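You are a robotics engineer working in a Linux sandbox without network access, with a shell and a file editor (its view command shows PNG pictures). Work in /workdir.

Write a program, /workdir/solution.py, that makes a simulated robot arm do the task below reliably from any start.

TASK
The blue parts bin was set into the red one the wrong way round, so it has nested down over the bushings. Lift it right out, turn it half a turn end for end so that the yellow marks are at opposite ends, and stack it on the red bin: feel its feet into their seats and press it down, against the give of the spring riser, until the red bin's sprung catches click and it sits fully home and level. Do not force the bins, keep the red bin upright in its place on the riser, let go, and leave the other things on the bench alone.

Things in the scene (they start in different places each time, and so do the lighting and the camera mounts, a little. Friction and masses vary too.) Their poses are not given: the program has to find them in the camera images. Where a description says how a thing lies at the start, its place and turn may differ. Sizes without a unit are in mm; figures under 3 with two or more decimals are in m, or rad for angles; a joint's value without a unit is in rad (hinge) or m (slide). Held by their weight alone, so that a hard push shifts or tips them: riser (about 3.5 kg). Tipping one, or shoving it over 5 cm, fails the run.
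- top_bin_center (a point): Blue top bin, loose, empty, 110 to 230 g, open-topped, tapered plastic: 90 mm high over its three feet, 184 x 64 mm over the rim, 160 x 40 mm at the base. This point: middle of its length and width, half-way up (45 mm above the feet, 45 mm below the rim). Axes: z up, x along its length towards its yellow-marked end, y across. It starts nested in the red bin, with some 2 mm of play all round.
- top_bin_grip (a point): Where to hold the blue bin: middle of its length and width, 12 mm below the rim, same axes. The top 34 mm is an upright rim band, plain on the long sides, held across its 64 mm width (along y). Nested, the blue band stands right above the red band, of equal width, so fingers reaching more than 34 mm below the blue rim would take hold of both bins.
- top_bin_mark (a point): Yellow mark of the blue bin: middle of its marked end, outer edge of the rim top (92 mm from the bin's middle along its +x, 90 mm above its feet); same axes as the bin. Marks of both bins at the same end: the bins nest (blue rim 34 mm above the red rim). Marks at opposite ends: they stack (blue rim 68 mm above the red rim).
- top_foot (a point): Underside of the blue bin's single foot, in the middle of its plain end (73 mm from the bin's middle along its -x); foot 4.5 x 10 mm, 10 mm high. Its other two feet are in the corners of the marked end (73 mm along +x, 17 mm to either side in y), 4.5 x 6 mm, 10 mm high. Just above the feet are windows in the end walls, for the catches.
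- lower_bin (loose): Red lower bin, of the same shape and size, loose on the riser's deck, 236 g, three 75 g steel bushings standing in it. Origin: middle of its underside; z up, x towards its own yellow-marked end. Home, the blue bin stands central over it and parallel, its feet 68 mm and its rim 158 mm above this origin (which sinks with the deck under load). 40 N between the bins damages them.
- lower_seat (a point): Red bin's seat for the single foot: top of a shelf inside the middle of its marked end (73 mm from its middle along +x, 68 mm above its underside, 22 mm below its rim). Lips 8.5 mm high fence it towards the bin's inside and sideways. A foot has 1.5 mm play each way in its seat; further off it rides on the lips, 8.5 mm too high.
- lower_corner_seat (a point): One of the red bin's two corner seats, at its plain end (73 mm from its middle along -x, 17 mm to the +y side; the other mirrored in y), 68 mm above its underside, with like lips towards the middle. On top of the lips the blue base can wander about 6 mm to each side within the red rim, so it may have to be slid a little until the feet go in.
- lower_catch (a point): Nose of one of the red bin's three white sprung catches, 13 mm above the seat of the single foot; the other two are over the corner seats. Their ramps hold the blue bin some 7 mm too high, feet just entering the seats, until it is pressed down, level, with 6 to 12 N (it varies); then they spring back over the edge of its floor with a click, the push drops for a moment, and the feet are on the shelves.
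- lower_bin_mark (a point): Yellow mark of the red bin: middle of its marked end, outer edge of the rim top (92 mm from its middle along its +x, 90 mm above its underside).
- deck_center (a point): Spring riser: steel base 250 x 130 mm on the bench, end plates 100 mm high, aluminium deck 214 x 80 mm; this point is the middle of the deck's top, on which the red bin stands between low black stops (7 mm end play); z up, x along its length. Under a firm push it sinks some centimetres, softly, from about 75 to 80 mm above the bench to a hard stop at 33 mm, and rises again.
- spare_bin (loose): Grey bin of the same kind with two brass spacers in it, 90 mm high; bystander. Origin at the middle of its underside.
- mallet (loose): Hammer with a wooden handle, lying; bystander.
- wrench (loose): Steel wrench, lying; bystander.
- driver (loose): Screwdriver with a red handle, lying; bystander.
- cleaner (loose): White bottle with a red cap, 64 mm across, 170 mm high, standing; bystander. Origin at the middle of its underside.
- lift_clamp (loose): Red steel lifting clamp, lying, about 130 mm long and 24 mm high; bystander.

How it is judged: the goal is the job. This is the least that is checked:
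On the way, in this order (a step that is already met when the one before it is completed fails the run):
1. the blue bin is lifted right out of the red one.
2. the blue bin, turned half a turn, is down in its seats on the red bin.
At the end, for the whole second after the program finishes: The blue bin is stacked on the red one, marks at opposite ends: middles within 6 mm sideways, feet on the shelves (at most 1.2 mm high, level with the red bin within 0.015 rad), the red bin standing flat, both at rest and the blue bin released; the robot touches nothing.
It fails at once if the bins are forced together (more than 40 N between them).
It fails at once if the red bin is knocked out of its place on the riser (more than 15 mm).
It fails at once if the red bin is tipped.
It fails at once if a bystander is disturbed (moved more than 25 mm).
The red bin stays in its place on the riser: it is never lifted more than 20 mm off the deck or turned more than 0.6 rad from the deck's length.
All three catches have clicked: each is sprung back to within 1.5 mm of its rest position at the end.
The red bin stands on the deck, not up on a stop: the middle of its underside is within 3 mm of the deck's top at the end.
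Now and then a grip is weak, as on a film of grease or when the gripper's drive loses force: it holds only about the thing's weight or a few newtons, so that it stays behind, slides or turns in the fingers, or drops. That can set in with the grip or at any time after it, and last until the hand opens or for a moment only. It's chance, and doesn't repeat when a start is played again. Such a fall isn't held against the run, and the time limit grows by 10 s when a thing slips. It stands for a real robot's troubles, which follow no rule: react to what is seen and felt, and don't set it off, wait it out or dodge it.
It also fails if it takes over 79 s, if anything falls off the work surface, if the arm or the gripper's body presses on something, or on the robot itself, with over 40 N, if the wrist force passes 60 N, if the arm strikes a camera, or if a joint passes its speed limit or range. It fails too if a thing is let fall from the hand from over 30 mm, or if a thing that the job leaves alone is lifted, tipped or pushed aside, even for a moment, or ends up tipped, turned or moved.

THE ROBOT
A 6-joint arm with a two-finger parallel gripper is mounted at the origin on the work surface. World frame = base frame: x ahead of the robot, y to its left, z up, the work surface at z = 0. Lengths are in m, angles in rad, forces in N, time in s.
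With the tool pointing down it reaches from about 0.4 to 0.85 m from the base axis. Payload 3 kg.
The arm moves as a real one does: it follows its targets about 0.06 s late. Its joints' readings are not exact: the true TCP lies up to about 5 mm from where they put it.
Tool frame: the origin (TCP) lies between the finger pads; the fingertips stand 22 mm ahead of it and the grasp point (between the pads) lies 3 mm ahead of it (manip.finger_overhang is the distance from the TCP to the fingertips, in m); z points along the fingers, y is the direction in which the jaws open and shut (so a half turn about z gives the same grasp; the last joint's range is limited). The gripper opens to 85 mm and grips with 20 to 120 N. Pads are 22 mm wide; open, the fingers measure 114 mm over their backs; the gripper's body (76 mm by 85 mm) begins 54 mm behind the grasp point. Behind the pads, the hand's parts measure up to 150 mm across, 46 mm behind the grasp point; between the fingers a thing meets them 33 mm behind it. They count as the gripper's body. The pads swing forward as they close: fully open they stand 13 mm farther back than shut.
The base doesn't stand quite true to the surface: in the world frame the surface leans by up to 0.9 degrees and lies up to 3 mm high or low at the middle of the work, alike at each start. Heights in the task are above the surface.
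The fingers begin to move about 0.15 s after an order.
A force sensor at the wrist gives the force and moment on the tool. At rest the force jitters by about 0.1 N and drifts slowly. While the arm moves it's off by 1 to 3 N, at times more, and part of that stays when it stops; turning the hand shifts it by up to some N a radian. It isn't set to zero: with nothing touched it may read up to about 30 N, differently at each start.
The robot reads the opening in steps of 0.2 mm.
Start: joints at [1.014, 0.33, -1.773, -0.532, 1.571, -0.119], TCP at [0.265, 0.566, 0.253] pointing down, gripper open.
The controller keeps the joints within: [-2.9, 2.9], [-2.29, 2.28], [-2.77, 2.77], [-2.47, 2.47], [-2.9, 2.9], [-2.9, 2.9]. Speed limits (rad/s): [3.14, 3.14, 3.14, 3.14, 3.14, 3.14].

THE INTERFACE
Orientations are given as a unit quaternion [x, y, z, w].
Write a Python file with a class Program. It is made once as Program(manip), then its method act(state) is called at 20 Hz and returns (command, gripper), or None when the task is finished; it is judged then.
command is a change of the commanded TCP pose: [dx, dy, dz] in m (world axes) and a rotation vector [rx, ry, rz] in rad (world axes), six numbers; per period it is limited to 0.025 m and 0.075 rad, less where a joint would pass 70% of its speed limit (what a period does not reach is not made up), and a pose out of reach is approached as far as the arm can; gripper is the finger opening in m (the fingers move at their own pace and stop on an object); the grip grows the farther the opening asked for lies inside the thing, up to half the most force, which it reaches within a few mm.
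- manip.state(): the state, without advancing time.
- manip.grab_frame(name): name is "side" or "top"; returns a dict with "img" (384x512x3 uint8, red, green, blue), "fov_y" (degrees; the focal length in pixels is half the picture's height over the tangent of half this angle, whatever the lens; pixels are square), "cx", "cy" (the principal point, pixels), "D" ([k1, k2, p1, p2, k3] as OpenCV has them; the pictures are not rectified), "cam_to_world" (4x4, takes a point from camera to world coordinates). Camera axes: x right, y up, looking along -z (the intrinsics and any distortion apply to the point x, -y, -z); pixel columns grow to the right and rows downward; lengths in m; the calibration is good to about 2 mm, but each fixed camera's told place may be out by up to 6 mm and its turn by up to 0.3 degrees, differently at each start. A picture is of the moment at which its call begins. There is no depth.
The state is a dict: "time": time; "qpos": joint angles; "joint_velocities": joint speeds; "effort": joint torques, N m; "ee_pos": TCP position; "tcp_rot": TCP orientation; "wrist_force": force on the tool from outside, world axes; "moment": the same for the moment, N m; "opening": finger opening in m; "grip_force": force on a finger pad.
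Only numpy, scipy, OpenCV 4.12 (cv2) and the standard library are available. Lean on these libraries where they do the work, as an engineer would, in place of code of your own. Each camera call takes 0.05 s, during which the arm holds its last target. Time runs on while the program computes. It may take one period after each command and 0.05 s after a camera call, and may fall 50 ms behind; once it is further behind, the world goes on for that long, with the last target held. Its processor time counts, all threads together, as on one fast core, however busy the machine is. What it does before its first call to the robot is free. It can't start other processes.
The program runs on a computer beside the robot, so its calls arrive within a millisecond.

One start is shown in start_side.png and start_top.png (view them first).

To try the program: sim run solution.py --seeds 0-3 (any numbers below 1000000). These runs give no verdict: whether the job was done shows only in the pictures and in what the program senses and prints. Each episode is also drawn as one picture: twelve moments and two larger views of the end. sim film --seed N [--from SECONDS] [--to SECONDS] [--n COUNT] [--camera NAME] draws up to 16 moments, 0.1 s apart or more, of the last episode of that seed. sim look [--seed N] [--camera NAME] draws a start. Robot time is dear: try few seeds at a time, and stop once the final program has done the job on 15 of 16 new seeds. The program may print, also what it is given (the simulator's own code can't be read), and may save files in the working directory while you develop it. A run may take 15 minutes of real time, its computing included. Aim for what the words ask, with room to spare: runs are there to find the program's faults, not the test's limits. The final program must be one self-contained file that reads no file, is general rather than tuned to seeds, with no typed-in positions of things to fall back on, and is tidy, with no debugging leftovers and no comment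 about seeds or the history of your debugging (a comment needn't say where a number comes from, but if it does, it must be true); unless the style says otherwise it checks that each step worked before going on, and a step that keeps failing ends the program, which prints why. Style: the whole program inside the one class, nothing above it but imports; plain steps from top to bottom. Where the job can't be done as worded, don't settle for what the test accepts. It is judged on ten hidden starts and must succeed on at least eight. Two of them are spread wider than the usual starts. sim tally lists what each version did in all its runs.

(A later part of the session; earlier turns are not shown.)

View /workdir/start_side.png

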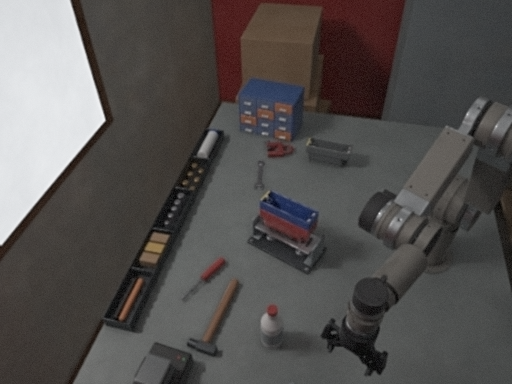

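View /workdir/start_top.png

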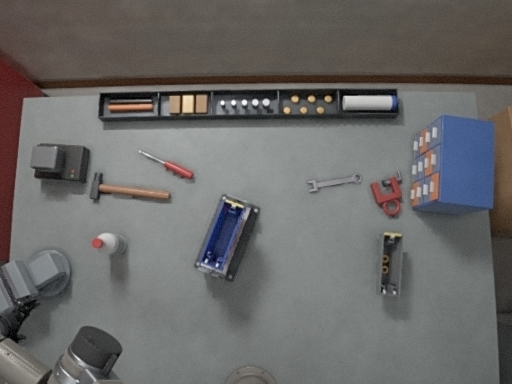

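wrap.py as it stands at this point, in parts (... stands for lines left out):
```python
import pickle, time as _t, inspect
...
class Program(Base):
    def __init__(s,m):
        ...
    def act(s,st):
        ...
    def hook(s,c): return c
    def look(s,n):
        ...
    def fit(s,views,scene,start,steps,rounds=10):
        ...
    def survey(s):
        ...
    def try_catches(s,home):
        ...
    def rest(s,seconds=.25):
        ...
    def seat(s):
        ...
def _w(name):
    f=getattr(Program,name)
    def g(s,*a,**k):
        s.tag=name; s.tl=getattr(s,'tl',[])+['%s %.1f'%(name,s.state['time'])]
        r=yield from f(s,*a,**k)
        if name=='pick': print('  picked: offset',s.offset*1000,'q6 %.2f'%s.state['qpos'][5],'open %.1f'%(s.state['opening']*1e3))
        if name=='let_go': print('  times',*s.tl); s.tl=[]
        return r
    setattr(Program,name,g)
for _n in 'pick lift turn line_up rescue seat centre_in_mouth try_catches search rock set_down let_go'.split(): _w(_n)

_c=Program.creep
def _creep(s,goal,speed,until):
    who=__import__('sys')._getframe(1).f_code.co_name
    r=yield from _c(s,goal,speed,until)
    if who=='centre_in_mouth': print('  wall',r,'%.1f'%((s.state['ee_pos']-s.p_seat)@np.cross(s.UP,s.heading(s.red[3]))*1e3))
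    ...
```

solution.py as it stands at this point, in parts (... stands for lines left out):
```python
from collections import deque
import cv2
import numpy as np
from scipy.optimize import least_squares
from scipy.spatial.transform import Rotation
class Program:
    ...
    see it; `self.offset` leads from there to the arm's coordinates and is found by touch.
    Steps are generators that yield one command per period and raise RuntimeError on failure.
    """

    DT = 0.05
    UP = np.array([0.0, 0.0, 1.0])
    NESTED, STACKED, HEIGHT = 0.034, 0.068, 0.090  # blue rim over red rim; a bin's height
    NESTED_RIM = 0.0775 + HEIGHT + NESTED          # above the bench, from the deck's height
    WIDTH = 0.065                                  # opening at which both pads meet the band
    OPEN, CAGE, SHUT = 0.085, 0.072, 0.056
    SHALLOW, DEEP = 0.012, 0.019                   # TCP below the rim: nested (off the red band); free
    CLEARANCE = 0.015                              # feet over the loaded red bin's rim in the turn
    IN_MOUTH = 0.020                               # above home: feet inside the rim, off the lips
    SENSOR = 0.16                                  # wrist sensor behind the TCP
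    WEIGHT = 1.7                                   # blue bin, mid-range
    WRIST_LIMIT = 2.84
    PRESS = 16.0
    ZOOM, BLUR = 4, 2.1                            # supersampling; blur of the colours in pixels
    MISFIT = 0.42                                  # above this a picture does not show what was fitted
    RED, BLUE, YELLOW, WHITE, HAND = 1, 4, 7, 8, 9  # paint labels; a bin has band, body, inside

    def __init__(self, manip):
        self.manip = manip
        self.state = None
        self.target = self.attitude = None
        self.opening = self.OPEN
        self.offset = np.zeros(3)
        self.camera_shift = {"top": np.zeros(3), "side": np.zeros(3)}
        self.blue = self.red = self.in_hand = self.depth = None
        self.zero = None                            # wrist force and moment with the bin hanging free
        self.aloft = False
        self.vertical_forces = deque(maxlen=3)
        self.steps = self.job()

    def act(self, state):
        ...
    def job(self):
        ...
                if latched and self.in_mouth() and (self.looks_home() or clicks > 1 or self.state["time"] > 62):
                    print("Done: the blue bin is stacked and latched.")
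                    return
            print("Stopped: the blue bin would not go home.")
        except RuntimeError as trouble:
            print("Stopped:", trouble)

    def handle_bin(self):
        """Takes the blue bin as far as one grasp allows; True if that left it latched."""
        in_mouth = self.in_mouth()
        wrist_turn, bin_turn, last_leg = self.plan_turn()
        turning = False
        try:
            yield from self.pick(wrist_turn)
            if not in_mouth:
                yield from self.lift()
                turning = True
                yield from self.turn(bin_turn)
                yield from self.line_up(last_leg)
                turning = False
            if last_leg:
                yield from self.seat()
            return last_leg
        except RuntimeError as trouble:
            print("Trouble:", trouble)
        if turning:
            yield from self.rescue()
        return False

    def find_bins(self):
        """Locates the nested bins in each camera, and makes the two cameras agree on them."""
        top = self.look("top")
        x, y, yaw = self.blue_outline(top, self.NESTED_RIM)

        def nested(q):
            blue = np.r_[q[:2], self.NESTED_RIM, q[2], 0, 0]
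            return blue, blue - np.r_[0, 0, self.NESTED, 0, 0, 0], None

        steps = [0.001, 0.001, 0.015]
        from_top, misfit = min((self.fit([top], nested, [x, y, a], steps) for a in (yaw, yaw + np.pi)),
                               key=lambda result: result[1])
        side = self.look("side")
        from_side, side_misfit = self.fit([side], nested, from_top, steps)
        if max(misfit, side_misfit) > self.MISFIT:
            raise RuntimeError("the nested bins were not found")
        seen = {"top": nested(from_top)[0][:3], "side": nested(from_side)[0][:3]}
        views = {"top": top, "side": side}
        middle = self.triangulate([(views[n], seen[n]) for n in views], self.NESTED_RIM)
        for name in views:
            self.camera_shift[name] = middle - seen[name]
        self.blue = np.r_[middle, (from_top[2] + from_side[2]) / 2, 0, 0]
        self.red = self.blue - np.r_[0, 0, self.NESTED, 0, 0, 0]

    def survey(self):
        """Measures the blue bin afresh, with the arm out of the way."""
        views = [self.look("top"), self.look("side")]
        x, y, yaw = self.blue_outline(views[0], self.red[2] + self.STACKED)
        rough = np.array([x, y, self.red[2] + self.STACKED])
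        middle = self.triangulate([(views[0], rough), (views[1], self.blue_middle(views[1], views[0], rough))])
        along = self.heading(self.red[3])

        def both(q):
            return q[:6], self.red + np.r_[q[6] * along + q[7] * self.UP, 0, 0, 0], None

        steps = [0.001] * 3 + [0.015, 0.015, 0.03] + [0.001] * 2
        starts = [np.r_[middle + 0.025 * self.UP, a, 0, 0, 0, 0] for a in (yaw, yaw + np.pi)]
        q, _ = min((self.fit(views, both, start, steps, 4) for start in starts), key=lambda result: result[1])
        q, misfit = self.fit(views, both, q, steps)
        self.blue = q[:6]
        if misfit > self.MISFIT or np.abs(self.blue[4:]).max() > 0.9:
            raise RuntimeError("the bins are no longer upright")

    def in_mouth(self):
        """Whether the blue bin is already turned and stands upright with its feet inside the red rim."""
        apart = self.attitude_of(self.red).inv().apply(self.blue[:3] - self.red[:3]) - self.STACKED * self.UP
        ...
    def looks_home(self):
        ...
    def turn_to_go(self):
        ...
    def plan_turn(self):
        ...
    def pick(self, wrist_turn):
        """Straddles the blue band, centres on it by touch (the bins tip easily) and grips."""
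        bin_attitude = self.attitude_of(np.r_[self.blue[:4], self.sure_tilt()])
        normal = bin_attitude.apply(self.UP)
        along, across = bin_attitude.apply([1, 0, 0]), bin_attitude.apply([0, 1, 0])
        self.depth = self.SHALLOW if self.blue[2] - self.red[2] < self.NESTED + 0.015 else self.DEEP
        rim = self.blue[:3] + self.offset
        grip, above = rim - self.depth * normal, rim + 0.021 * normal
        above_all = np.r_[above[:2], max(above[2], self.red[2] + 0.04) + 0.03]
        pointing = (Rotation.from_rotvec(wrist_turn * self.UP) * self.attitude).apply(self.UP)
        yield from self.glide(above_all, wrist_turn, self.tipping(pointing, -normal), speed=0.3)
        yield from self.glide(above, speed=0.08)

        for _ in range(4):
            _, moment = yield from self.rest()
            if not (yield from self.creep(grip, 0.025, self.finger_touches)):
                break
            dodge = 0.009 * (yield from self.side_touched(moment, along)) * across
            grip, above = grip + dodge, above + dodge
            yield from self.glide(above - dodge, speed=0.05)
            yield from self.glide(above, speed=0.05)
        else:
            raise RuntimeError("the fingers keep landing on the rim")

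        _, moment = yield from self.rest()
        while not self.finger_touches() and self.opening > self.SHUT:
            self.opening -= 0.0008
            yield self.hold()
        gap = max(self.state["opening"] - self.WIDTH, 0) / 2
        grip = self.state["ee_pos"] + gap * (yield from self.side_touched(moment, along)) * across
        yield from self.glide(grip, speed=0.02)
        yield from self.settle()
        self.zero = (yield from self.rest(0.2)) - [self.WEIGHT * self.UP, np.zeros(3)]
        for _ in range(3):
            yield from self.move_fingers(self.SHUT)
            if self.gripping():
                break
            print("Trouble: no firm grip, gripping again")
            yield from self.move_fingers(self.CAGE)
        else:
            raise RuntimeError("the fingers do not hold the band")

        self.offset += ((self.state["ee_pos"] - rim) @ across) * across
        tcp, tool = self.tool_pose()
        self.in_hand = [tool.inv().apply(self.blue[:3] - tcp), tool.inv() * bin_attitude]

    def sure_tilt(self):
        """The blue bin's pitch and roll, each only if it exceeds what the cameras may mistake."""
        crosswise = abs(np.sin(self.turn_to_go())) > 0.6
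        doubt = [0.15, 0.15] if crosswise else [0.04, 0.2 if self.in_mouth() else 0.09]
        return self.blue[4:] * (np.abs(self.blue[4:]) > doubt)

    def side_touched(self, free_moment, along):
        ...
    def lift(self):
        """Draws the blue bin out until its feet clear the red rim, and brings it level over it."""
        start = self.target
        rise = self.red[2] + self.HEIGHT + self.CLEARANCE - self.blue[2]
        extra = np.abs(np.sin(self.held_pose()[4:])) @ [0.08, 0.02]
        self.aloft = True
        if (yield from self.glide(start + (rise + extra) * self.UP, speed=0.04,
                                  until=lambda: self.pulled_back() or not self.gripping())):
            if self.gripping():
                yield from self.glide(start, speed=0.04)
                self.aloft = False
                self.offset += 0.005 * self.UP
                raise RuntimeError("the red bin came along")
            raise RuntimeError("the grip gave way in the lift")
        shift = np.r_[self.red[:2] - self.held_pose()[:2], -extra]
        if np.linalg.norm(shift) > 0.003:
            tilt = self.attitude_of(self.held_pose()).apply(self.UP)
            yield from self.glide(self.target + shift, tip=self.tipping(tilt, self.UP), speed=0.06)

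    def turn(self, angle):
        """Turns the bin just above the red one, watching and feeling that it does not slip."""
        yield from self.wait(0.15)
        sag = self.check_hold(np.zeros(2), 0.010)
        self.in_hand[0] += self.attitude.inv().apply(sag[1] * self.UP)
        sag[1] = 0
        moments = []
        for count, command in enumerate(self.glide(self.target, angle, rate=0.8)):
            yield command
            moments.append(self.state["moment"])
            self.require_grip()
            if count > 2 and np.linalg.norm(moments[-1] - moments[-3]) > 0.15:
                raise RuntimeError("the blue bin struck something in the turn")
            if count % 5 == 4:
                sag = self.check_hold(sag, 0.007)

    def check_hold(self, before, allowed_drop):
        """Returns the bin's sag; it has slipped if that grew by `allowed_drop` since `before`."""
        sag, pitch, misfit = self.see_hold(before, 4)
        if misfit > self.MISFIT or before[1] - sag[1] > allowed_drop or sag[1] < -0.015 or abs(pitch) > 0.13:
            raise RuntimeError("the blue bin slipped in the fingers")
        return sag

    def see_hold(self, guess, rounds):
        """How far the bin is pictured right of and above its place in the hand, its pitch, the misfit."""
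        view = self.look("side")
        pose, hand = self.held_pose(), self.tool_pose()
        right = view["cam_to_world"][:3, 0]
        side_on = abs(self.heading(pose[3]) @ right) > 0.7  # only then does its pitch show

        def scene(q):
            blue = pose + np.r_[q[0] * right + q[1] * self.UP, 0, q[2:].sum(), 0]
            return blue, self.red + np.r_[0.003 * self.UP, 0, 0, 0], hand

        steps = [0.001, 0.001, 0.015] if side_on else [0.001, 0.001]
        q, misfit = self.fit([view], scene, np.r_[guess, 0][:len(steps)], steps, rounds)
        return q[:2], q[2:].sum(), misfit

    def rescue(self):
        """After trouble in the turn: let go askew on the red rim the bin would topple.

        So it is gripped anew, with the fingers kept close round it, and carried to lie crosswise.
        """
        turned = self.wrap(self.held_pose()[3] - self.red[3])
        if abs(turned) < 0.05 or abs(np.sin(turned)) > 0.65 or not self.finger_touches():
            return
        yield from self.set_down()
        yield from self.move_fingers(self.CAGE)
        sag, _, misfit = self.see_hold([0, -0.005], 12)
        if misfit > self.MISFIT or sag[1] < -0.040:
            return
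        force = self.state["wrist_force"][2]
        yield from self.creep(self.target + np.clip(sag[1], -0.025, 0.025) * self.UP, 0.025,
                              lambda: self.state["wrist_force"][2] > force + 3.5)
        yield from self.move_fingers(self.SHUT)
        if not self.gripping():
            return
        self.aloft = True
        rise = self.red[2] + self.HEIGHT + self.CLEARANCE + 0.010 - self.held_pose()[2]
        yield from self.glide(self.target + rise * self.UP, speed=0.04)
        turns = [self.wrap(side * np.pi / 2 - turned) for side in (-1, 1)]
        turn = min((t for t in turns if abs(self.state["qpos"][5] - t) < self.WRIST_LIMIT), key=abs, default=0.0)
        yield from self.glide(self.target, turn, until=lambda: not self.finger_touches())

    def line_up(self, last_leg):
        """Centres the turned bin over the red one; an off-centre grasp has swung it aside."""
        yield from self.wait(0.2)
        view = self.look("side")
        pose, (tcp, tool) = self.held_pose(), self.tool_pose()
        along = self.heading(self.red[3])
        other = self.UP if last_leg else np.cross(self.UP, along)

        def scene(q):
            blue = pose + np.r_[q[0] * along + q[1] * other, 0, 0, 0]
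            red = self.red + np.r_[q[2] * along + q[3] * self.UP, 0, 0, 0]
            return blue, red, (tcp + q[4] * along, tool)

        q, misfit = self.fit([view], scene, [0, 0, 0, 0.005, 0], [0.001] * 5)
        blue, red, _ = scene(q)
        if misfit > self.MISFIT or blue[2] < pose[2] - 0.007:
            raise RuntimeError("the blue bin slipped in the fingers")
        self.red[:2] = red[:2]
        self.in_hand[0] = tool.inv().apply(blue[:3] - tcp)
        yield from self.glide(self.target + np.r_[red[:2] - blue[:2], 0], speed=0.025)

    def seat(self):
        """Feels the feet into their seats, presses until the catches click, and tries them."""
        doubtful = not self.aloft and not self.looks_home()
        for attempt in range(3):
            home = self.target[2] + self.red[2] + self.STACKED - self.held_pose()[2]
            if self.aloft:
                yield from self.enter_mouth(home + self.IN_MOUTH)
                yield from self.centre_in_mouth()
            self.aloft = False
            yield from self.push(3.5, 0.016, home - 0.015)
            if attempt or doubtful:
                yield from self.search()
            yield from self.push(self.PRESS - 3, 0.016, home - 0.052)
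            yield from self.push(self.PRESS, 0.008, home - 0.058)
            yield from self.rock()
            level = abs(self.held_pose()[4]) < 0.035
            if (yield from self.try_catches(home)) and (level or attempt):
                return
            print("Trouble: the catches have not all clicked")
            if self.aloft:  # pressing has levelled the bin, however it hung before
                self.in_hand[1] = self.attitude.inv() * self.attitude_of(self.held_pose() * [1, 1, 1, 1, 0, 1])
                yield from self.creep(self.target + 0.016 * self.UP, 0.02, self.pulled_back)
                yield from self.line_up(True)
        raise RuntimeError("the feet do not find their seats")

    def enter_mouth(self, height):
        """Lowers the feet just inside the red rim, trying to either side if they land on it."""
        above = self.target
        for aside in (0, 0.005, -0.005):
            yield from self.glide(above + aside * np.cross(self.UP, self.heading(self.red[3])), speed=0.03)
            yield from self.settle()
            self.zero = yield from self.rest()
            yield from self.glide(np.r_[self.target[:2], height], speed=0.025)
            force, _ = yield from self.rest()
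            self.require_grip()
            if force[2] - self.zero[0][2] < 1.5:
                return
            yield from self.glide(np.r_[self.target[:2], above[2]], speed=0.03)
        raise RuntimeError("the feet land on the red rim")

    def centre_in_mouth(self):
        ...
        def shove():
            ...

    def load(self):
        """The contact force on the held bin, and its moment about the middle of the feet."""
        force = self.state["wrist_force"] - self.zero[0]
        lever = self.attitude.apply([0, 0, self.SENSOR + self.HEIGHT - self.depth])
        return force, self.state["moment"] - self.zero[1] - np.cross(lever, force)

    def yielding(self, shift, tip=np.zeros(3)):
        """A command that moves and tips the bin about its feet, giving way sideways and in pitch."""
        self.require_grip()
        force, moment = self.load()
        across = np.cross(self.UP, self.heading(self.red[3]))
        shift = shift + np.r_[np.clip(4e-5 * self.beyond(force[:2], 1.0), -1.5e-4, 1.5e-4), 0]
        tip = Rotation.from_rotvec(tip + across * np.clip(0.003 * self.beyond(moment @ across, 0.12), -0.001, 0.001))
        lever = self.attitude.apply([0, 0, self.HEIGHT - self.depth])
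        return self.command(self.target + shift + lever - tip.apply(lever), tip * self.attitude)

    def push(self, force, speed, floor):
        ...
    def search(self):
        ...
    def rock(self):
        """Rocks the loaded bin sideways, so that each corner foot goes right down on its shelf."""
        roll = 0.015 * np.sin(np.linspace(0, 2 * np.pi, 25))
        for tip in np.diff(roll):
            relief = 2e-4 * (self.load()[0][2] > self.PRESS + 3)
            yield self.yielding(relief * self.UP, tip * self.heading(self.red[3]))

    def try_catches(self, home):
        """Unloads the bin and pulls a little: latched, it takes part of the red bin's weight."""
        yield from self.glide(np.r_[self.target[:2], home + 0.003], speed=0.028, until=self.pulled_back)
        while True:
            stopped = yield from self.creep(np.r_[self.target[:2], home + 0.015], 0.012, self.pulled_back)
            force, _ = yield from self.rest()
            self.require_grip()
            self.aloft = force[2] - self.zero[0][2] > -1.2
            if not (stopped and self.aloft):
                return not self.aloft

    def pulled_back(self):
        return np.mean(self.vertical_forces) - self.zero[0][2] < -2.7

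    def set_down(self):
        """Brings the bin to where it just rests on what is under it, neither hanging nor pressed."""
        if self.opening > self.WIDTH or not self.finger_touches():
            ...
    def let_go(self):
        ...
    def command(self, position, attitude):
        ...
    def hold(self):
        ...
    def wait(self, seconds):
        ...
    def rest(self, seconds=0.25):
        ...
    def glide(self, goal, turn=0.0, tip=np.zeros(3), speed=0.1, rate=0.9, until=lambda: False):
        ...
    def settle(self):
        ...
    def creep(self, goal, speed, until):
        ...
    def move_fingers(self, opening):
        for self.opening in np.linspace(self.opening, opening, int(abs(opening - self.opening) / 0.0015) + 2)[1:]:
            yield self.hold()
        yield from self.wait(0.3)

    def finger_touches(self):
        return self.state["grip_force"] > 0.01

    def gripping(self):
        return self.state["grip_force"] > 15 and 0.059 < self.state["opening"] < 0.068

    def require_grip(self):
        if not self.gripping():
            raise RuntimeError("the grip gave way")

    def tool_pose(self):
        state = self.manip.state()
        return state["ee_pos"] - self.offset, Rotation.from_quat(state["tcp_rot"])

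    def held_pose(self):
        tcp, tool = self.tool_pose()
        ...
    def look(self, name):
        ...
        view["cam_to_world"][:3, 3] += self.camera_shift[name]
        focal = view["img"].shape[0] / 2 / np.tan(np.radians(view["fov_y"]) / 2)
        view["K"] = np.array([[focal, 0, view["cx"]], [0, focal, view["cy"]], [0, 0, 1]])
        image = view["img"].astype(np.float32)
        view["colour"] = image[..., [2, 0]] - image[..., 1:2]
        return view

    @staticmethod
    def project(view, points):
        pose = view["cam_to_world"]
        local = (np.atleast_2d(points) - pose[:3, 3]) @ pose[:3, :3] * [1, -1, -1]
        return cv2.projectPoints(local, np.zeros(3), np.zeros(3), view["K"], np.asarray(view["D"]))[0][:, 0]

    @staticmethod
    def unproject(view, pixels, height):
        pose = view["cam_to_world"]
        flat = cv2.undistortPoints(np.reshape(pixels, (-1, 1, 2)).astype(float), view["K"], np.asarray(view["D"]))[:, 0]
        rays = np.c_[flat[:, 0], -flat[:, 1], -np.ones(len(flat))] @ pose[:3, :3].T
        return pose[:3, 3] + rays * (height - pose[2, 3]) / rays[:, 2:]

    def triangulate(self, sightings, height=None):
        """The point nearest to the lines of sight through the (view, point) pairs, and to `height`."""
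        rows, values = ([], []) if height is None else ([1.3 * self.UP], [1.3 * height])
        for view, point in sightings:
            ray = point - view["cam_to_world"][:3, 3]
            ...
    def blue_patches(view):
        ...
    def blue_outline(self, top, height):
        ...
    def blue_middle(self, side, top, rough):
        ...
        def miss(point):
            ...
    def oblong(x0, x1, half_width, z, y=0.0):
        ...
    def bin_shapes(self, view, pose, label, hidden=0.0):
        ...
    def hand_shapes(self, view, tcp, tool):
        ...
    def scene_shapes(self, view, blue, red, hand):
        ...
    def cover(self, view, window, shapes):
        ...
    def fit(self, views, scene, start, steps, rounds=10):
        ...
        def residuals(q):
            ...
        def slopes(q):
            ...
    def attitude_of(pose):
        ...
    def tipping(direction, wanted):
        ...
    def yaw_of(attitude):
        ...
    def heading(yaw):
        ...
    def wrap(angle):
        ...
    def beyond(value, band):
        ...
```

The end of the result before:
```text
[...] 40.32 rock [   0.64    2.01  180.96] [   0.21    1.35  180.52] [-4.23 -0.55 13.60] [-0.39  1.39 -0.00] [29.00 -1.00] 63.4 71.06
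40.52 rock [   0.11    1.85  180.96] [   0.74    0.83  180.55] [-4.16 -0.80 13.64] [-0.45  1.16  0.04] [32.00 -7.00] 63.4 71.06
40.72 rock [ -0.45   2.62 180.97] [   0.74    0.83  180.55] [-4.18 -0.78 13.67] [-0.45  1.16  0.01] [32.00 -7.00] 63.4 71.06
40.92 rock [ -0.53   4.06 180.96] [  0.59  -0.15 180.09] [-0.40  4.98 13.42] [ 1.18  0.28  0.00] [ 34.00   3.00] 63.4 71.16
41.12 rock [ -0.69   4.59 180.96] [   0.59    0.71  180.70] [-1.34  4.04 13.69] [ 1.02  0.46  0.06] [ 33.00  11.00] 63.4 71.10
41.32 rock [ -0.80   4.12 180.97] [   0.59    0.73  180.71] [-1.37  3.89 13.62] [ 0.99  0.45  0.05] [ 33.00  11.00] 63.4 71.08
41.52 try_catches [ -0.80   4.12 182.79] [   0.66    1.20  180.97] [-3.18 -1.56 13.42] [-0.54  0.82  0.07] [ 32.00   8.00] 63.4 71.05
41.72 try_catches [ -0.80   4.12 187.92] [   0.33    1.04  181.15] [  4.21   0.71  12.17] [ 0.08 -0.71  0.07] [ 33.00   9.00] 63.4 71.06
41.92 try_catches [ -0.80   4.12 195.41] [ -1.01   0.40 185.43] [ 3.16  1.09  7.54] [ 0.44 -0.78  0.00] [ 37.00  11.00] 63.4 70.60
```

```bash
cd /workdir; python3 - <<'E'
s=open('solution.py').read()
def rep(a,b):
    global s
    assert s.count(a)==1,a
    s=s.replace(a,b)
def between(a,b,new):
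    global s
    i=s.index(a);j=s.index(b,i);s=s[:i]+new+s[j:]
rep("    PRESS = 16.0\n","    PRESS = 16.0                                   # the catches need up to 12 N\n    FIRM, CARRYING = 50.0, 15.0                    # least pad force for pressing; for carrying\n")
between("        for _ in range(3):\n            yield from self.move_fingers(self.SHUT)","        self.offset += ((","        yield from self.grip_firmly()\n")
rep('''    def sure_tilt''','''    def grip_firmly(self):
        for _ in range(3):
            yield from self.move_fingers(self.SHUT)
            if self.gripping(self.FIRM):
                return
            print("Trouble: no firm grip, gripping again")
            yield from self.move_fingers(self.CAGE)
        raise RuntimeError("the fingers do not hold the band")

    def regrip(self):
        """Rests the bin and grips it anew at the proper depth, keeping the fingers close round it."""
        if not self.finger_touches():
            raise RuntimeError("the blue bin has left the fingers")
        yield from self.set_down()
        yield from self.move_fingers(self.CAGE)
        sag, _, misfit = self.see_hold([0, 0], 12)
        if misfit > self.MISFIT or abs(sag[1]) > 0.040:
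            raise RuntimeError("the blue bin has left the fingers")
        force = self.state["wrist_force"][2]
        yield from self.creep(self.target + np.clip(sag[1], -0.025, 0.025) * self.UP, 0.025,
                              lambda: self.state["wrist_force"][2] > force + 3.5)
        yield from self.grip_firmly()

    def sure_tilt''')
between("    def gripping(self)","    def tool_pose",'''    def gripping(self, force):
        return self.state["grip_force"] > force and 0.059 < self.state["opening"] < 0.068

    def require_grip(self, force):
        if not self.gripping(force):
            raise RuntimeError("the grip gave way")

''')
s=s.replace("self.gripping()","self.gripping(self.CARRYING)")
between("    def handle_bin(self","    def find_bins",'''    def handle_bin(self):
        """Takes the blue bin as far as one grasp allows; True if that left it latched."""
        in_mouth = self.in_mouth()
        wrist_turn, bin_turn, last_leg = self.plan_turn()
        try:
            yield from self.pick(wrist_turn)
            if not in_mouth:
                yield from self.lift()
                yield from self.carry_round(bin_turn, last_leg)
            if last_leg:
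                yield from self.seat()
            return last_leg
        except RuntimeError as trouble:
            print("Trouble:", trouble)
            return False

''')
between("    def turn(self","    def see_hold",'''    def carry_round(self, angle, last_leg):
        """Turns the bin and lines it up; after a slip, brings it to where it can be let go."""
        try:
            yield from self.turn(angle)
            yield from self.line_up(last_leg)
        except RuntimeError:
            self.leniency += 0.5  # so that a misleading view cannot stop the turn for good
            yield from self.rescue()
            raise

    def turn(self, angle):
        """Turns the bin just above the red one, watching and feeling that it does not slip."""
        yield from self.wait(0.15)
        sag = self.check_hold(np.zeros(2), 0.014)
        self.in_hand[0] += self.attitude.inv().apply(sag[1] * self.UP)
        sag[1] = 0
        felt = deque(maxlen=12)
        for count, command in enumerate(self.glide(self.target, angle, rate=0.8)):
            yield command
            self.require_grip(self.CARRYING)
            felt.append(np.r_[self.state["qpos"][5], self.state["moment"]])
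            if len(felt) > 4 and self.jolt(np.array(felt)) > 0.16 * self.leniency:
                raise RuntimeError("the blue bin struck something in the turn")
            if count % 5 == 4:
                sag = self.check_hold(sag, 0.010)

    @staticmethod
    def jolt(felt):
        """The latest change of moment in rows of [wrist angle, moment], less the drift with the angle."""
        past = felt[:-2] - felt[:-2].mean(axis=0)
        drift = past[:, 0] @ past[:, 1:] / (past[:, 0] @ past[:, 0] + 1e-3)
        change = felt[-1] - felt[-3]
        return np.linalg.norm(change[1:] - drift * change[0])

    def check_hold(self, before, allowed_drop):
        """Returns the bin's sag; it has slipped if that grew by `allowed_drop` since `before`."""
        sag, pitch, misfit = self.see_hold(before, 4)
        slip = max((before[1] - sag[1]) / allowed_drop, -sag[1] / 0.016, abs(pitch) / 0.14, misfit / self.MISFIT)
        if slip > self.leniency:
            raise RuntimeError("the blue bin slipped in the fingers")
        return sag

''')
between("    def rescue(self","        self.aloft = True\n        rise = self.red[2] + self.HEIGHT + self.CLEARANCE + 0.010",'''    def rescue(self):
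        """Let go askew on the red rim the bin would topple, so it is carried to lie crosswise."""
        turned = self.wrap(self.held_pose()[3] - self.red[3])
        if abs(turned) < 0.05 or self.crosswise(turned):
            return
        yield from self.regrip()
''')
rep("crosswise = abs(np.sin(self.turn_to_go())) > 0.6\n        doubt = [0.15, 0.15] if crosswise else [0.04, 0.2 if self.in_mouth() else 0.09]",
    "doubt = [0.15, 0.15] if self.crosswise(self.turn_to_go()) else [0.04, 0.2 if self.in_mouth() else 0.09]")
rep('''    @staticmethod
    def beyond''','''    @staticmethod
    def crosswise(angle):
        """Whether a bin at this angle to the red one lies safely on both sides of its rim."""
        return abs(np.sin(angle)) > 0.62

    @staticmethod
    def beyond''')
rep('''            raise RuntimeError("the bins are no longer upright")
''','''            raise RuntimeError("the bins are no longer upright")
        on_rim = self.red[2] + self.HEIGHT - self.FOOT
        if self.crosswise(self.turn_to_go()) and abs(self.blue[2] - on_rim) < 0.010:
            self.blue[2] = on_rim  # seen end on, its height is less sure than that of the rim it lies on
''')
rep("    NESTED_RIM =","    FOOT = 0.010\n    NESTED_RIM =")
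rep("blue[2] < pose[2] - 0.007","blue[2] < pose[2] - 0.010 * self.leniency")
rep("        self.aloft = False\n        self.vertical","        self.aloft = False                          # the hand alone carries the bin\n        self.leniency = 1.0                         # scales the slip alarms\n        self.vertical")
between("    def seat(self","    def enter_mouth",'''    def seat(self):
        """Feels the feet into their seats and presses until the catches hold."""
        search = not self.aloft and not self.looks_home()
        for _ in range(4):
            home = self.target[2] + self.red[2] + self.STACKED - self.held_pose()[2]
            try:
                if self.aloft:
                    yield from self.enter_mouth(home + self.IN_MOUTH)
                    yield from self.centre_in_mouth()
                yield from self.press(home, search)
                level = abs(self.held_pose()[4]) < 0.04
                if (yield from self.try_catches(home)) and (level or search):
                    return
            except RuntimeError as trouble:
                print("Trouble:", trouble)
                yield from self.regrip()
                continue
            print("Trouble: the catches have not all clicked")
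            search = True
            if self.aloft:  # pressing has levelled the bin, however it hung before
                self.in_hand[1] = self.attitude.inv() * self.attitude_of(self.held_pose() * [1, 1, 1, 1, 0, 1])
                yield from self.creep(self.target + 0.016 * self.UP, 0.02, self.pulled_back)
                yield from self.line_up(True)
        raise RuntimeError("the feet do not find their seats")

    def press(self, home, search):
        """Presses the bin down against the riser, slowly at the last because of its hard stop."""
        yield from self.push(3.5, 0.016, home - 0.020)
        self.aloft = False
        if search:
            yield from self.search()
        yield from self.push(self.PRESS - 3, 0.016, home - 0.055)
        yield from self.push(self.PRESS, 0.008, home - 0.060)
        yield from self.rock()

''')
i=s.index("    def yielding");j=s.index("    def rock(")
s=s[:i]+s[i:j].replace("self.require_grip()","self.require_grip(self.FIRM)")+s[j:]
i=s.index("    def try_catches");j=s.index("    def pulled_back")
s=s[:i]+s[i:j].replace("self.require_grip()","self.require_grip(self.FIRM)")+s[j:]
s=s.replace("self.require_grip()","self.require_grip(self.CARRYING)")
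open('solution.py','w').write(s)
w=open('wrap.py').read()
w=w.replace("rescue seat","regrip rescue seat")
open('wrap.py','w').write(w)
E
cat solution.py
```

```text
from collections import deque

import cv2
import numpy as np
from scipy.optimize import least_squares
from scipy.spatial.transform import Rotation


class Program:
    """Takes the blue bin out of the red one, turns it end for end and stacks it.

    A bin's pose is [x, y, z, yaw, pitch, roll] of the middle of its rim, as the cameras
    see it; `self.offset` leads from there to the arm's coordinates and is found by touch.
    Steps are generators that yield one command per period and raise RuntimeError on failure.
    """

    DT = 0.05
    UP = np.array([0.0, 0.0, 1.0])
    NESTED, STACKED, HEIGHT = 0.034, 0.068, 0.090  # blue rim over red rim; a bin's height
    FOOT = 0.010
    NESTED_RIM = 0.0775 + HEIGHT + NESTED          # above the bench, from the deck's height
    WIDTH = 0.065                                  # opening at which both pads meet the band
    OPEN, CAGE, SHUT = 0.085, 0.072, 0.056
    SHALLOW, DEEP = 0.012, 0.019                   # TCP below the rim: nested (off the red band); free
    CLEARANCE = 0.015                              # feet over the loaded red bin's rim in the turn
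    IN_MOUTH = 0.020                               # above home: feet inside the rim, off the lips
    SENSOR = 0.16                                  # wrist sensor behind the TCP
    WEIGHT = 1.7                                   # blue bin, mid-range
    WRIST_LIMIT = 2.84
    PRESS = 16.0                                   # the catches need up to 12 N
    FIRM, CARRYING = 50.0, 15.0                    # least pad force for pressing; for carrying
    ZOOM, BLUR = 4, 2.1                            # supersampling; blur of the colours in pixels
    MISFIT = 0.42                                  # above this a picture does not show what was fitted
    RED, BLUE, YELLOW, WHITE, HAND = 1, 4, 7, 8, 9  # paint labels; a bin has band, body, inside

    def __init__(self, manip):
        self.manip = manip
        self.state = None
        self.target = self.attitude = None
        self.opening = self.OPEN
        self.offset = np.zeros(3)
        self.camera_shift = {"top": np.zeros(3), "side": np.zeros(3)}
        self.blue = self.red = self.in_hand = self.depth = None
        self.zero = None                            # wrist force and moment with the bin hanging free
        self.aloft = False                          # the hand alone carries the bin
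        self.leniency = 1.0                         # scales the slip alarms
        self.vertical_forces = deque(maxlen=3)
        self.steps = self.job()

    def act(self, state):
        self.state = state
        self.vertical_forces.append(state["wrist_force"][2])
        if self.target is None:
            self.target = np.array(state["ee_pos"])
            self.attitude = Rotation.from_quat(state["tcp_rot"])
        return next(self.steps, None)

    # ------------------------------------------------------------------ the job

    def job(self):
        try:
            self.find_bins()
            clicks = 0
            for _ in range(6):
                latched = yield from self.handle_bin()
                clicks += latched
                yield from self.set_down()
                yield from self.let_go()
                self.survey()
                if latched and self.in_mouth() and (self.looks_home() or clicks > 1 or self.state["time"] > 62):
                    print("Done: the blue bin is stacked and latched.")
                    return
            print("Stopped: the blue bin would not go home.")
        except RuntimeError as trouble:
            print("Stopped:", trouble)

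    def handle_bin(self):
        """Takes the blue bin as far as one grasp allows; True if that left it latched."""
        in_mouth = self.in_mouth()
        wrist_turn, bin_turn, last_leg = self.plan_turn()
        try:
            yield from self.pick(wrist_turn)
            if not in_mouth:
                yield from self.lift()
                yield from self.carry_round(bin_turn, last_leg)
            if last_leg:
                yield from self.seat()
            return last_leg
        except RuntimeError as trouble:
            print("Trouble:", trouble)
            return False

    def find_bins(self):
        """Locates the nested bins in each camera, and makes the two cameras agree on them."""
        top = self.look("top")
        x, y, yaw = self.blue_outline(top, self.NESTED_RIM)

        def nested(q):
            blue = np.r_[q[:2], self.NESTED_RIM, q[2], 0, 0]
            return blue, blue - np.r_[0, 0, self.NESTED, 0, 0, 0], None

        steps = [0.001, 0.001, 0.015]
        from_top, misfit = min((self.fit([top], nested, [x, y, a], steps) for a in (yaw, yaw + np.pi)),
                               key=lambda result: result[1])
        side = self.look("side")
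        from_side, side_misfit = self.fit([side], nested, from_top, steps)
        if max(misfit, side_misfit) > self.MISFIT:
            raise RuntimeError("the nested bins were not found")
        seen = {"top": nested(from_top)[0][:3], "side": nested(from_side)[0][:3]}
        views = {"top": top, "side": side}
        middle = self.triangulate([(views[n], seen[n]) for n in views], self.NESTED_RIM)
        for name in views:
            self.camera_shift[name] = middle - seen[name]
        self.blue = np.r_[middle, (from_top[2] + from_side[2]) / 2, 0, 0]
        self.red = self.blue - np.r_[0, 0, self.NESTED, 0, 0, 0]

    def survey(self):
        """Measures the blue bin afresh, with the arm out of the way."""
        views = [self.look("top"), self.look("side")]
        x, y, yaw = self.blue_outline(views[0], self.red[2] + self.STACKED)
        rough = np.array([x, y, self.red[2] + self.STACKED])
        middle = self.triangulate([(views[0], rough), (views[1], self.blue_middle(views[1], views[0], rough))])
        along = self.heading(self.red[3])

        def both(q):
            return q[:6], self.red + np.r_[q[6] * along + q[7] * self.UP, 0, 0, 0], None

        steps = [0.001] * 3 + [0.015, 0.015, 0.03] + [0.001] * 2
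        starts = [np.r_[middle + 0.025 * self.UP, a, 0, 0, 0, 0] for a in (yaw, yaw + np.pi)]
        q, _ = min((self.fit(views, both, start, steps, 4) for start in starts), key=lambda result: result[1])
        q, misfit = self.fit(views, both, q, steps)
        self.blue = q[:6]
        if misfit > self.MISFIT or np.abs(self.blue[4:]).max() > 0.9:
            raise RuntimeError("the bins are no longer upright")
        on_rim = self.red[2] + self.HEIGHT - self.FOOT
        if self.crosswise(self.turn_to_go()) and abs(self.blue[2] - on_rim) < 0.010:
            self.blue[2] = on_rim  # seen end on, its height is less sure than that of the rim it lies on

    def in_mouth(self):
        """Whether the blue bin is already turned and stands upright with its feet inside the red rim."""
        apart = self.attitude_of(self.red).inv().apply(self.blue[:3] - self.red[:3]) - self.STACKED * self.UP
        return abs(self.turn_to_go()) < 0.06 and np.all(np.abs(apart) < [0.012, 0.008, 0.012])

    def looks_home(self):
        """Whether the blue rim is level and at its stacked height; the riser's load is as at the start."""
        return abs(self.blue[2] - self.red[2] - self.STACKED) < 0.0035 and abs(self.blue[4]) < 0.04

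    def turn_to_go(self):
        return self.wrap(self.red[3] + np.pi - self.blue[3])

    def plan_turn(self):
        """Chooses the turn of the empty hand and of the bin, and tells if that ends the half turn.

        The last joint spans less than a full circle, so from some starts no one grasp gives a
        half turn. The bin is then rested crosswise on the red one and taken again.
        """
        swing = np.arctan2(self.blue[1], self.blue[0]) - np.arctan2(self.target[1], self.target[0])
        wrist = self.state["qpos"][5] + swing
        nearest = self.wrap(2 * (self.blue[3] - self.yaw_of(self.attitude))) / 2
        grasps = [g for g in nearest + np.pi * np.arange(-2, 3) if abs(wrist - g) < self.WRIST_LIMIT]
        to_go = self.turn_to_go()
        turns = [to_go] if abs(to_go) < 2.5 else [to_go, to_go - 2 * np.pi * np.sign(to_go)]
        plans = [(g, t, True) for g in grasps for t in turns if abs(wrist - g - t) < self.WRIST_LIMIT]
        if not plans:
            plans = [(g, t - np.sign(t) * np.pi / 2, False) for g in grasps for t in turns]
            plans = [(g, t, last) for g, t, last in plans if abs(wrist - g - t) < self.WRIST_LIMIT]
        return min(plans, key=lambda plan: abs(plan[0]) + abs(plan[1]))

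    def pick(self, wrist_turn):
        """Straddles the blue band, centres on it by touch (the bins tip easily) and grips."""
        bin_attitude = self.attitude_of(np.r_[self.blue[:4], self.sure_tilt()])
        normal = bin_attitude.apply(self.UP)
        along, across = bin_attitude.apply([1, 0, 0]), bin_attitude.apply([0, 1, 0])
        self.depth = self.SHALLOW if self.blue[2] - self.red[2] < self.NESTED + 0.015 else self.DEEP
        rim = self.blue[:3] + self.offset
        grip, above = rim - self.depth * normal, rim + 0.021 * normal
        above_all = np.r_[above[:2], max(above[2], self.red[2] + 0.04) + 0.03]
        pointing = (Rotation.from_rotvec(wrist_turn * self.UP) * self.attitude).apply(self.UP)
        yield from self.glide(above_all, wrist_turn, self.tipping(pointing, -normal), speed=0.3)
        yield from self.glide(above, speed=0.08)

        for _ in range(4):
            _, moment = yield from self.rest()
            if not (yield from self.creep(grip, 0.025, self.finger_touches)):
                break
            dodge = 0.009 * (yield from self.side_touched(moment, along)) * across
            grip, above = grip + dodge, above + dodge
            yield from self.glide(above - dodge, speed=0.05)
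            yield from self.glide(above, speed=0.05)
        else:
            raise RuntimeError("the fingers keep landing on the rim")

        _, moment = yield from self.rest()
        while not self.finger_touches() and self.opening > self.SHUT:
            self.opening -= 0.0008
            yield self.hold()
        gap = max(self.state["opening"] - self.WIDTH, 0) / 2
        grip = self.state["ee_pos"] + gap * (yield from self.side_touched(moment, along)) * across
        yield from self.glide(grip, speed=0.02)
        yield from self.settle()
        self.zero = (yield from self.rest(0.2)) - [self.WEIGHT * self.UP, np.zeros(3)]
        yield from self.grip_firmly()
        self.offset += ((self.state["ee_pos"] - rim) @ across) * across
        tcp, tool = self.tool_pose()
        self.in_hand = [tool.inv().apply(self.blue[:3] - tcp), tool.inv() * bin_attitude]

    def grip_firmly(self):
        for _ in range(3):
            yield from self.move_fingers(self.SHUT)
            if self.gripping(self.FIRM):
                return
            print("Trouble: no firm grip, gripping again")
            yield from self.move_fingers(self.CAGE)
        raise RuntimeError("the fingers do not hold the band")

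    def regrip(self):
        """Rests the bin and grips it anew at the proper depth, keeping the fingers close round it."""
        if not self.finger_touches():
            raise RuntimeError("the blue bin has left the fingers")
        yield from self.set_down()
        yield from self.move_fingers(self.CAGE)
        sag, _, misfit = self.see_hold([0, 0], 12)
        if misfit > self.MISFIT or abs(sag[1]) > 0.040:
            raise RuntimeError("the blue bin has left the fingers")
        force = self.state["wrist_force"][2]
        yield from self.creep(self.target + np.clip(sag[1], -0.025, 0.025) * self.UP, 0.025,
                              lambda: self.state["wrist_force"][2] > force + 3.5)
        yield from self.grip_firmly()

    def sure_tilt(self):
        """The blue bin's pitch and roll, each only if it exceeds what the cameras may mistake."""
        doubt = [0.15, 0.15] if self.crosswise(self.turn_to_go()) else [0.04, 0.2 if self.in_mouth() else 0.09]
        return self.blue[4:] * (np.abs(self.blue[4:]) > doubt)

    def side_touched(self, free_moment, along):
        """+1 if the finger on the left of `along` has just met the bin, -1 for the other."""
        total = 0.0
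        for _ in range(5):
            total += self.state["grip_force"] * (self.state["moment"] - free_moment) @ along
            yield self.hold()
        return np.sign(total)

    def lift(self):
        """Draws the blue bin out until its feet clear the red rim, and brings it level over it."""
        start = self.target
        rise = self.red[2] + self.HEIGHT + self.CLEARANCE - self.blue[2]
        extra = np.abs(np.sin(self.held_pose()[4:])) @ [0.08, 0.02]
        self.aloft = True
        if (yield from self.glide(start + (rise + extra) * self.UP, speed=0.04,
                                  until=lambda: self.pulled_back() or not self.gripping(self.CARRYING))):
            if self.gripping(self.CARRYING):
                yield from self.glide(start, speed=0.04)
                self.aloft = False
                self.offset += 0.005 * self.UP
                raise RuntimeError("the red bin came along")
            raise RuntimeError("the grip gave way in the lift")
        shift = np.r_[self.red[:2] - self.held_pose()[:2], -extra]
        if np.linalg.norm(shift) > 0.003:
            tilt = self.attitude_of(self.held_pose()).apply(self.UP)
            yield from self.glide(self.target + shift, tip=self.tipping(tilt, self.UP), speed=0.06)

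    def carry_round(self, angle, last_leg):
        """Turns the bin and lines it up; after a slip, brings it to where it can be let go."""
        try:
            yield from self.turn(angle)
            yield from self.line_up(last_leg)
        except RuntimeError:
            self.leniency += 0.5  # so that a misleading view cannot stop the turn for good
            yield from self.rescue()
            raise

    def turn(self, angle):
        """Turns the bin just above the red one, watching and feeling that it does not slip."""
        yield from self.wait(0.15)
        sag = self.check_hold(np.zeros(2), 0.014)
        self.in_hand[0] += self.attitude.inv().apply(sag[1] * self.UP)
        sag[1] = 0
        felt = deque(maxlen=12)
        for count, command in enumerate(self.glide(self.target, angle, rate=0.8)):
            yield command
            self.require_grip(self.CARRYING)
            felt.append(np.r_[self.state["qpos"][5], self.state["moment"]])
            if len(felt) > 4 and self.jolt(np.array(felt)) > 0.16 * self.leniency:
                raise RuntimeError("the blue bin struck something in the turn")
            if count % 5 == 4:
                sag = self.check_hold(sag, 0.010)

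    @staticmethod
    def jolt(felt):
        """The latest change of moment in rows of [wrist angle, moment], less the drift with the angle."""
        past = felt[:-2] - felt[:-2].mean(axis=0)
        drift = past[:, 0] @ past[:, 1:] / (past[:, 0] @ past[:, 0] + 1e-3)
        change = felt[-1] - felt[-3]
< truncated lines 294-480 >
...e, _ = yield from self.rest()
            self.require_grip(self.FIRM)
            self.aloft = force[2] - self.zero[0][2] > -1.2
            if not (stopped and self.aloft):
                return not self.aloft

    def pulled_back(self):
        return np.mean(self.vertical_forces) - self.zero[0][2] < -2.7

    def set_down(self):
        """Brings the bin to where it just rests on what is under it, neither hanging nor pressed."""
        if self.opening > self.WIDTH or not self.finger_touches():
            return
        force, _ = yield from self.rest(0.2)
        load = force[2] - self.zero[0][2]
        if self.aloft:
            room = self.held_pose()[2] - self.red[2] - self.NESTED
            yield from self.creep(self.target - room * self.UP, 0.018,
                                  lambda: self.state["wrist_force"][2] > force[2] + 2.2)
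        elif load < 0:
            yield from self.creep(self.target - 0.025 * self.UP, 0.015, lambda: self.load()[0][2] > self.WEIGHT + 0.8)
        elif load > self.WEIGHT + 2.5:
            yield from self.creep(self.target + 0.06 * self.UP, 0.02, lambda: self.load()[0][2] < self.WEIGHT)
        self.aloft = False

    def let_go(self):
        """Opens gently, rises clear and swings out of both cameras' way."""
        yield from self.move_fingers(self.OPEN)
        yield from self.glide(np.r_[self.target[:2], max(self.target[2] + 0.06, self.red[2] + 0.14)], speed=0.09)
        swing = -0.45
        yield from self.glide(Rotation.from_rotvec(swing * self.UP).apply(self.target), swing, speed=0.25)
        yield from self.wait(0.15)

    # ------------------------------------------------------------------ moving and feeling

    def command(self, position, attitude):
        change = np.r_[position - self.target, (attitude * self.attitude.inv()).as_rotvec()]
        self.target, self.attitude = position, attitude
        return change, self.opening

    def hold(self):
        return np.zeros(6), self.opening

    def wait(self, seconds):
        for _ in range(round(seconds / self.DT)):
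            yield self.hold()

    def rest(self, seconds=0.25):
        """Stands still and returns the mean force and moment once the arm has settled."""
        yield from self.wait(0.1)
        readings = []
        for _ in range(round(seconds / self.DT) - 1):
            yield self.hold()
            readings.append((self.state["wrist_force"], self.state["moment"]))
        return np.mean(readings, axis=0)

    def glide(self, goal, turn=0.0, tip=np.zeros(3), speed=0.1, rate=0.9, until=lambda: False):
        """Moves smoothly to `goal`, turning about the vertical and tipping; True if `until` stopped it."""
        start, attitude = self.target, self.attitude
        seconds = max(np.linalg.norm(goal - start) / speed, abs(turn) / rate, np.linalg.norm(tip) / 0.3, 0.15)
        count = int(np.ceil(seconds / self.DT))
        for share in (1 - np.cos(np.pi * np.arange(1, count + 1) / count)) / 2:
            if until():
                return True
            change = Rotation.from_rotvec(share * tip) * Rotation.from_rotvec(share * turn * self.UP)
            yield self.command(start + share * (goal - start), change * attitude)
        return False

    def settle(self):
        """Waits until joint friction has let the arm reach its target."""
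        for _ in range(25):
            if np.linalg.norm((self.state["ee_pos"] - self.target)[:2]) < 0.0006:
                return
            yield self.hold()

    def creep(self, goal, speed, until):
        """Moves to `goal` at a steady pace; True if `until` stopped it."""
        count = int(np.ceil(np.linalg.norm(goal - self.target) / speed / self.DT))
        for position in np.linspace(self.target, goal, count + 1)[1:]:
            yield self.command(position, self.attitude)
            if until():
                return True
        return False

    def move_fingers(self, opening):
        for self.opening in np.linspace(self.opening, opening, int(abs(opening - self.opening) / 0.0015) + 2)[1:]:
            yield self.hold()
        yield from self.wait(0.3)

    def finger_touches(self):
        return self.state["grip_force"] > 0.01

    def gripping(self, force):
        return self.state["grip_force"] > force and 0.059 < self.state["opening"] < 0.068

    def require_grip(self, force):
        if not self.gripping(force):
            raise RuntimeError("the grip gave way")

    def tool_pose(self):
        state = self.manip.state()
        return state["ee_pos"] - self.offset, Rotation.from_quat(state["tcp_rot"])

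    def held_pose(self):
        tcp, tool = self.tool_pose()
        return np.r_[tcp + tool.apply(self.in_hand[0]), (tool * self.in_hand[1]).as_euler("ZYX")]

    # ------------------------------------------------------------------ seeing

    def look(self, name):
        """A picture, with its camera matrix and its blueness and redness."""
        view = dict(self.manip.grab_frame(name))
        view["cam_to_world"] = np.array(view["cam_to_world"])
        view["cam_to_world"][:3, 3] += self.camera_shift[name]
        focal = view["img"].shape[0] / 2 / np.tan(np.radians(view["fov_y"]) / 2)
        view["K"] = np.array([[focal, 0, view["cx"]], [0, focal, view["cy"]], [0, 0, 1]])
        image = view["img"].astype(np.float32)
        view["colour"] = image[..., [2, 0]] - image[..., 1:2]
        return view

    @staticmethod
    def project(view, points):
        pose = view["cam_to_world"]
        local = (np.atleast_2d(points) - pose[:3, 3]) @ pose[:3, :3] * [1, -1, -1]
        return cv2.projectPoints(local, np.zeros(3), np.zeros(3), view["K"], np.asarray(view["D"]))[0][:, 0]

    @staticmethod
    def unproject(view, pixels, height):
        pose = view["cam_to_world"]
        flat = cv2.undistortPoints(np.reshape(pixels, (-1, 1, 2)).astype(float), view["K"], np.asarray(view["D"]))[:, 0]
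        rays = np.c_[flat[:, 0], -flat[:, 1], -np.ones(len(flat))] @ pose[:3, :3].T
        return pose[:3, 3] + rays * (height - pose[2, 3]) / rays[:, 2:]

    def triangulate(self, sightings, height=None):
        """The point nearest to the lines of sight through the (view, point) pairs, and to `height`."""
        rows, values = ([], []) if height is None else ([1.3 * self.UP], [1.3 * height])
        for view, point in sightings:
            ray = point - view["cam_to_world"][:3, 3]
            aside = np.eye(3) - np.outer(ray, ray) / (ray @ ray)
            rows.extend(aside)
            values.extend(aside @ point)
        return np.linalg.lstsq(np.array(rows), np.array(values), rcond=None)[0]

    @staticmethod
    def blue_patches(view):
        """The pixels (column, row) of each sizeable blue patch."""
        blueness = view["colour"][..., 0] - np.median(view["colour"][::4, ::4, 0])
        count, labels, stats, _ = cv2.connectedComponentsWithStats((blueness > 22).astype(np.uint8))
        patches = [np.argwhere(labels == i)[:, ::-1] for i in range(1, count) if stats[i, cv2.CC_STAT_AREA] > 300]
        if not patches:
            raise RuntimeError("nothing blue is in sight")
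        return patches

    def blue_outline(self, top, height):
        """Rough x, y and yaw of the blue patch that is most like a bin from above."""
        found = []
        for pixels in self.blue_patches(top):
            points = 1000 * self.unproject(top, pixels, height)[:, :2]
            (x, y), (length, width), degrees = cv2.minAreaRect(points.astype(np.float32))
            if length < width:
                length, width, degrees = width, length, degrees + 90
            found.append((abs(length - 184) + abs(width - 70), x / 1000, y / 1000, np.radians(degrees)))
        return min(found)[1:]

    def blue_middle(self, side, top, rough):
        """A point on the side camera's line of sight to the patch that `top` sees at `rough`."""
        def miss(point):
            crossing = self.triangulate([(top, rough), (side, point)])
            return np.linalg.norm(self.project(top, crossing) - self.project(top, rough)) + 100 * abs(crossing[2] - rough[2])

        return min((self.unproject(side, p.mean(axis=0), rough[2])[0] for p in self.blue_patches(side)), key=miss)

    @staticmethod
    def oblong(x0, x1, half_width, z, y=0.0):
        return np.array([[x, y + side * half_width, z] for x in (x0, x1) for side in (-1, 1)])

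    def bin_shapes(self, view, pose, label, hidden=0.0):
        """A bin as labelled convex pieces, back to front, less the lowest `hidden` of its body."""
        oblong, attitude = self.oblong, self.attitude_of(pose).as_matrix()
        share = np.clip(hidden / 0.046, 0, 1)
        end, side, low = 0.080 + 0.005 * share, 0.020 + 0.005 * share, -0.080 + 0.046 * share
        shapes = [(label + 1, np.r_[oblong(-0.065, 0.085, 0.025, -0.034), oblong(-0.065, end, side, low)]),
                  (label + 1, np.r_[oblong(-0.085, 0, 0.008, -0.034), oblong(-end, 0, 0.008, low)]),
                  (label, np.r_[oblong(-0.0915, 0.0915, 0.0315, 0), oblong(-0.0915, 0.0915, 0.0315, -0.0335)]),
                  (label + 2, oblong(-0.088, 0.088, 0.028, 0)),
                  (self.YELLOW, oblong(0.086, 0.0925, 0.027, 0))]
        if (view["cam_to_world"][:3, 3] - pose[:3]) @ attitude[:, 0] > 0.092:
            shapes.append((self.YELLOW, np.r_[oblong(0.0925, 0.0925, 0.027, 0), oblong(0.0925, 0.0925, 0.027, -0.025)]))
        shapes += [(self.WHITE, oblong(x - 0.004, x + 0.004, half_width, -0.004, y))
                   for x, y, half_width in ((0.082, 0, 0.005), (-0.082, 0.017, 0.003), (-0.082, -0.017, 0.003))]
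        return [(tag, corners @ attitude.T + pose[:3]) for tag, corners in shapes]

    def hand_shapes(self, view, tcp, tool):
        """The parts of the gripping hand that stand in front of the bin."""
        oblong, attitude = self.oblong, tool.as_matrix()
        near = np.sign((view["cam_to_world"][:3, 3] - tcp) @ attitude[:, 1])
        shapes = [np.r_[oblong(-0.018, 0.018, 0.03, -0.052), oblong(-0.038, 0.038, 0.03, -0.075),
                        oblong(-0.038, 0.038, 0.03, -0.16)],
                  np.r_[oblong(-0.011, 0.011, 0.004, 0.016, 0.036 * near), oblong(-0.016, 0.016, 0.006, -0.022, 0.038 * near)]]
        for side in (-1, 1):
            shapes.append(np.vstack([oblong(-0.017, 0.017, half, z, y * side) for y, half, z in
                                     ((0.038, 0.006, -0.022), (0.054, 0.014, -0.039), (0.038, 0.025, -0.072))]))
        return [(self.HAND, corners @ attitude.T + tcp) for corners in shapes]

    def scene_shapes(self, view, blue, red, hand):
        inside = np.hypot(*(blue[:2] - red[:2])) < 0.04
        shapes = self.bin_shapes(view, red, self.RED)
        shapes += self.bin_shapes(view, blue, self.BLUE, inside * (red[2] - blue[2] + 0.080))
        return shapes + (self.hand_shapes(view, *hand) if hand else [])

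    def cover(self, view, window, shapes):
        """How much of each pixel in the window each label covers, blurred like the camera's colours."""
        width, height = window[2:] - window[:2]
        labels = np.zeros((height * self.ZOOM, width * self.ZOOM), np.uint8)
        pixels = self.project(view, np.vstack([corners for _, corners in shapes]))
        pixels = np.round(16 * ((pixels - window[:2] + 0.5) * self.ZOOM - 0.5)).astype(np.int32)
        for (tag, _), outline in zip(shapes, np.split(pixels, np.cumsum([len(c) for _, c in shapes]))):
            cv2.fillConvexPoly(labels, cv2.convexHull(outline), tag, cv2.LINE_8, 4)
        layers = [cv2.resize(cv2.inRange(labels, tag, tag), (width, height), interpolation=cv2.INTER_AREA)
                  for tag in range(self.HAND + 1)]
        return cv2.GaussianBlur(np.dstack(layers).astype(np.float32) / 255, (0, 0), self.BLUR)

    def fit(self, views, scene, start, steps, rounds=10):
        """Adjusts the parameters of `scene` until its painting matches the pictures' colours.

        Returns them and the misfit, as a share of the colours' spread. The labels' colours are
        solved for as well, with those of one bin, and the hand and background, held alike.
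        """
        labels = np.eye(self.HAND + 1)
        alike = 3 * (labels[[self.RED, self.RED, self.BLUE, self.BLUE, 0]]
                     - labels[[self.RED + 1, self.RED + 2, self.BLUE + 1, self.BLUE + 2, self.HAND]])
        start, regions = np.array(start, float), []
        for view in views:
            bins = self.scene_shapes(view, *scene(start)[:2], None)
            pixels = self.project(view, np.vstack([corners for _, corners in bins]))
            size = view["img"].shape[1::-1]
            window = np.clip(np.r_[pixels.min(axis=0) - 10, pixels.max(axis=0) + 10], 0, size * 2).astype(int)
            if min(window[2:] - window[:2]) < 20:
                raise RuntimeError("the bins are out of sight")
            near = cv2.dilate((self.cover(view, window, bins)[..., 0] < 0.7).astype(np.uint8), np.ones((11, 11))) > 0
            regions.append((view, window, near, view["colour"][window[1]:window[3], window[0]:window[2]][near]))

        def residuals(q):
            errors = []
            for view, window, near, seen in regions:
                cover = self.cover(view, window, self.scene_shapes(view, *scene(q)))[near].astype(float)
                colours = np.linalg.solve(cover.T @ cover + alike.T @ alike + 0.01 * labels, cover.T @ seen)
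                errors.append((cover @ colours - seen).ravel())
            return np.concatenate(errors)

        def slopes(q):
            return np.transpose([(residuals(q + h) - residuals(q - h)) / (2 * h.sum()) for h in np.diag(steps)])

        result = least_squares(lambda d: residuals(start + d), np.zeros(len(start)), lambda d: slopes(start + d),
                               loss="soft_l1", f_scale=5, x_scale=5 * np.array(steps), max_nfev=rounds, ftol=1e-3)
        spread = np.abs(np.vstack([seen - seen.mean(axis=0) for *_, seen in regions])).mean()
        return start + result.x, np.abs(result.fun).mean() / spread

    # ------------------------------------------------------------------ small helpers

    @staticmethod
    def attitude_of(pose):
        return Rotation.from_euler("ZYX", pose[3:])

    @staticmethod
    def tipping(direction, wanted):
        """The shortest rotation vector that takes `direction` to `wanted`."""
        return Rotation.align_vectors([wanted], [direction])[0].as_rotvec()

    @staticmethod
    def yaw_of(attitude):
        return np.arctan2(*attitude.apply([1, 0, 0])[1::-1])

    @staticmethod
    def heading(yaw):
        return np.array([np.cos(yaw), np.sin(yaw), 0.0])

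    @staticmethod
    def wrap(angle):
        return (angle + np.pi) % (2 * np.pi) - np.pi

    @staticmethod
    def crosswise(angle):
        """Whether a bin at this angle to the red one lies safely on both sides of its rim."""
        return abs(np.sin(angle)) > 0.62

    @staticmethod
    def beyond(value, band):
        return value - np.clip(value, -band, band)
```

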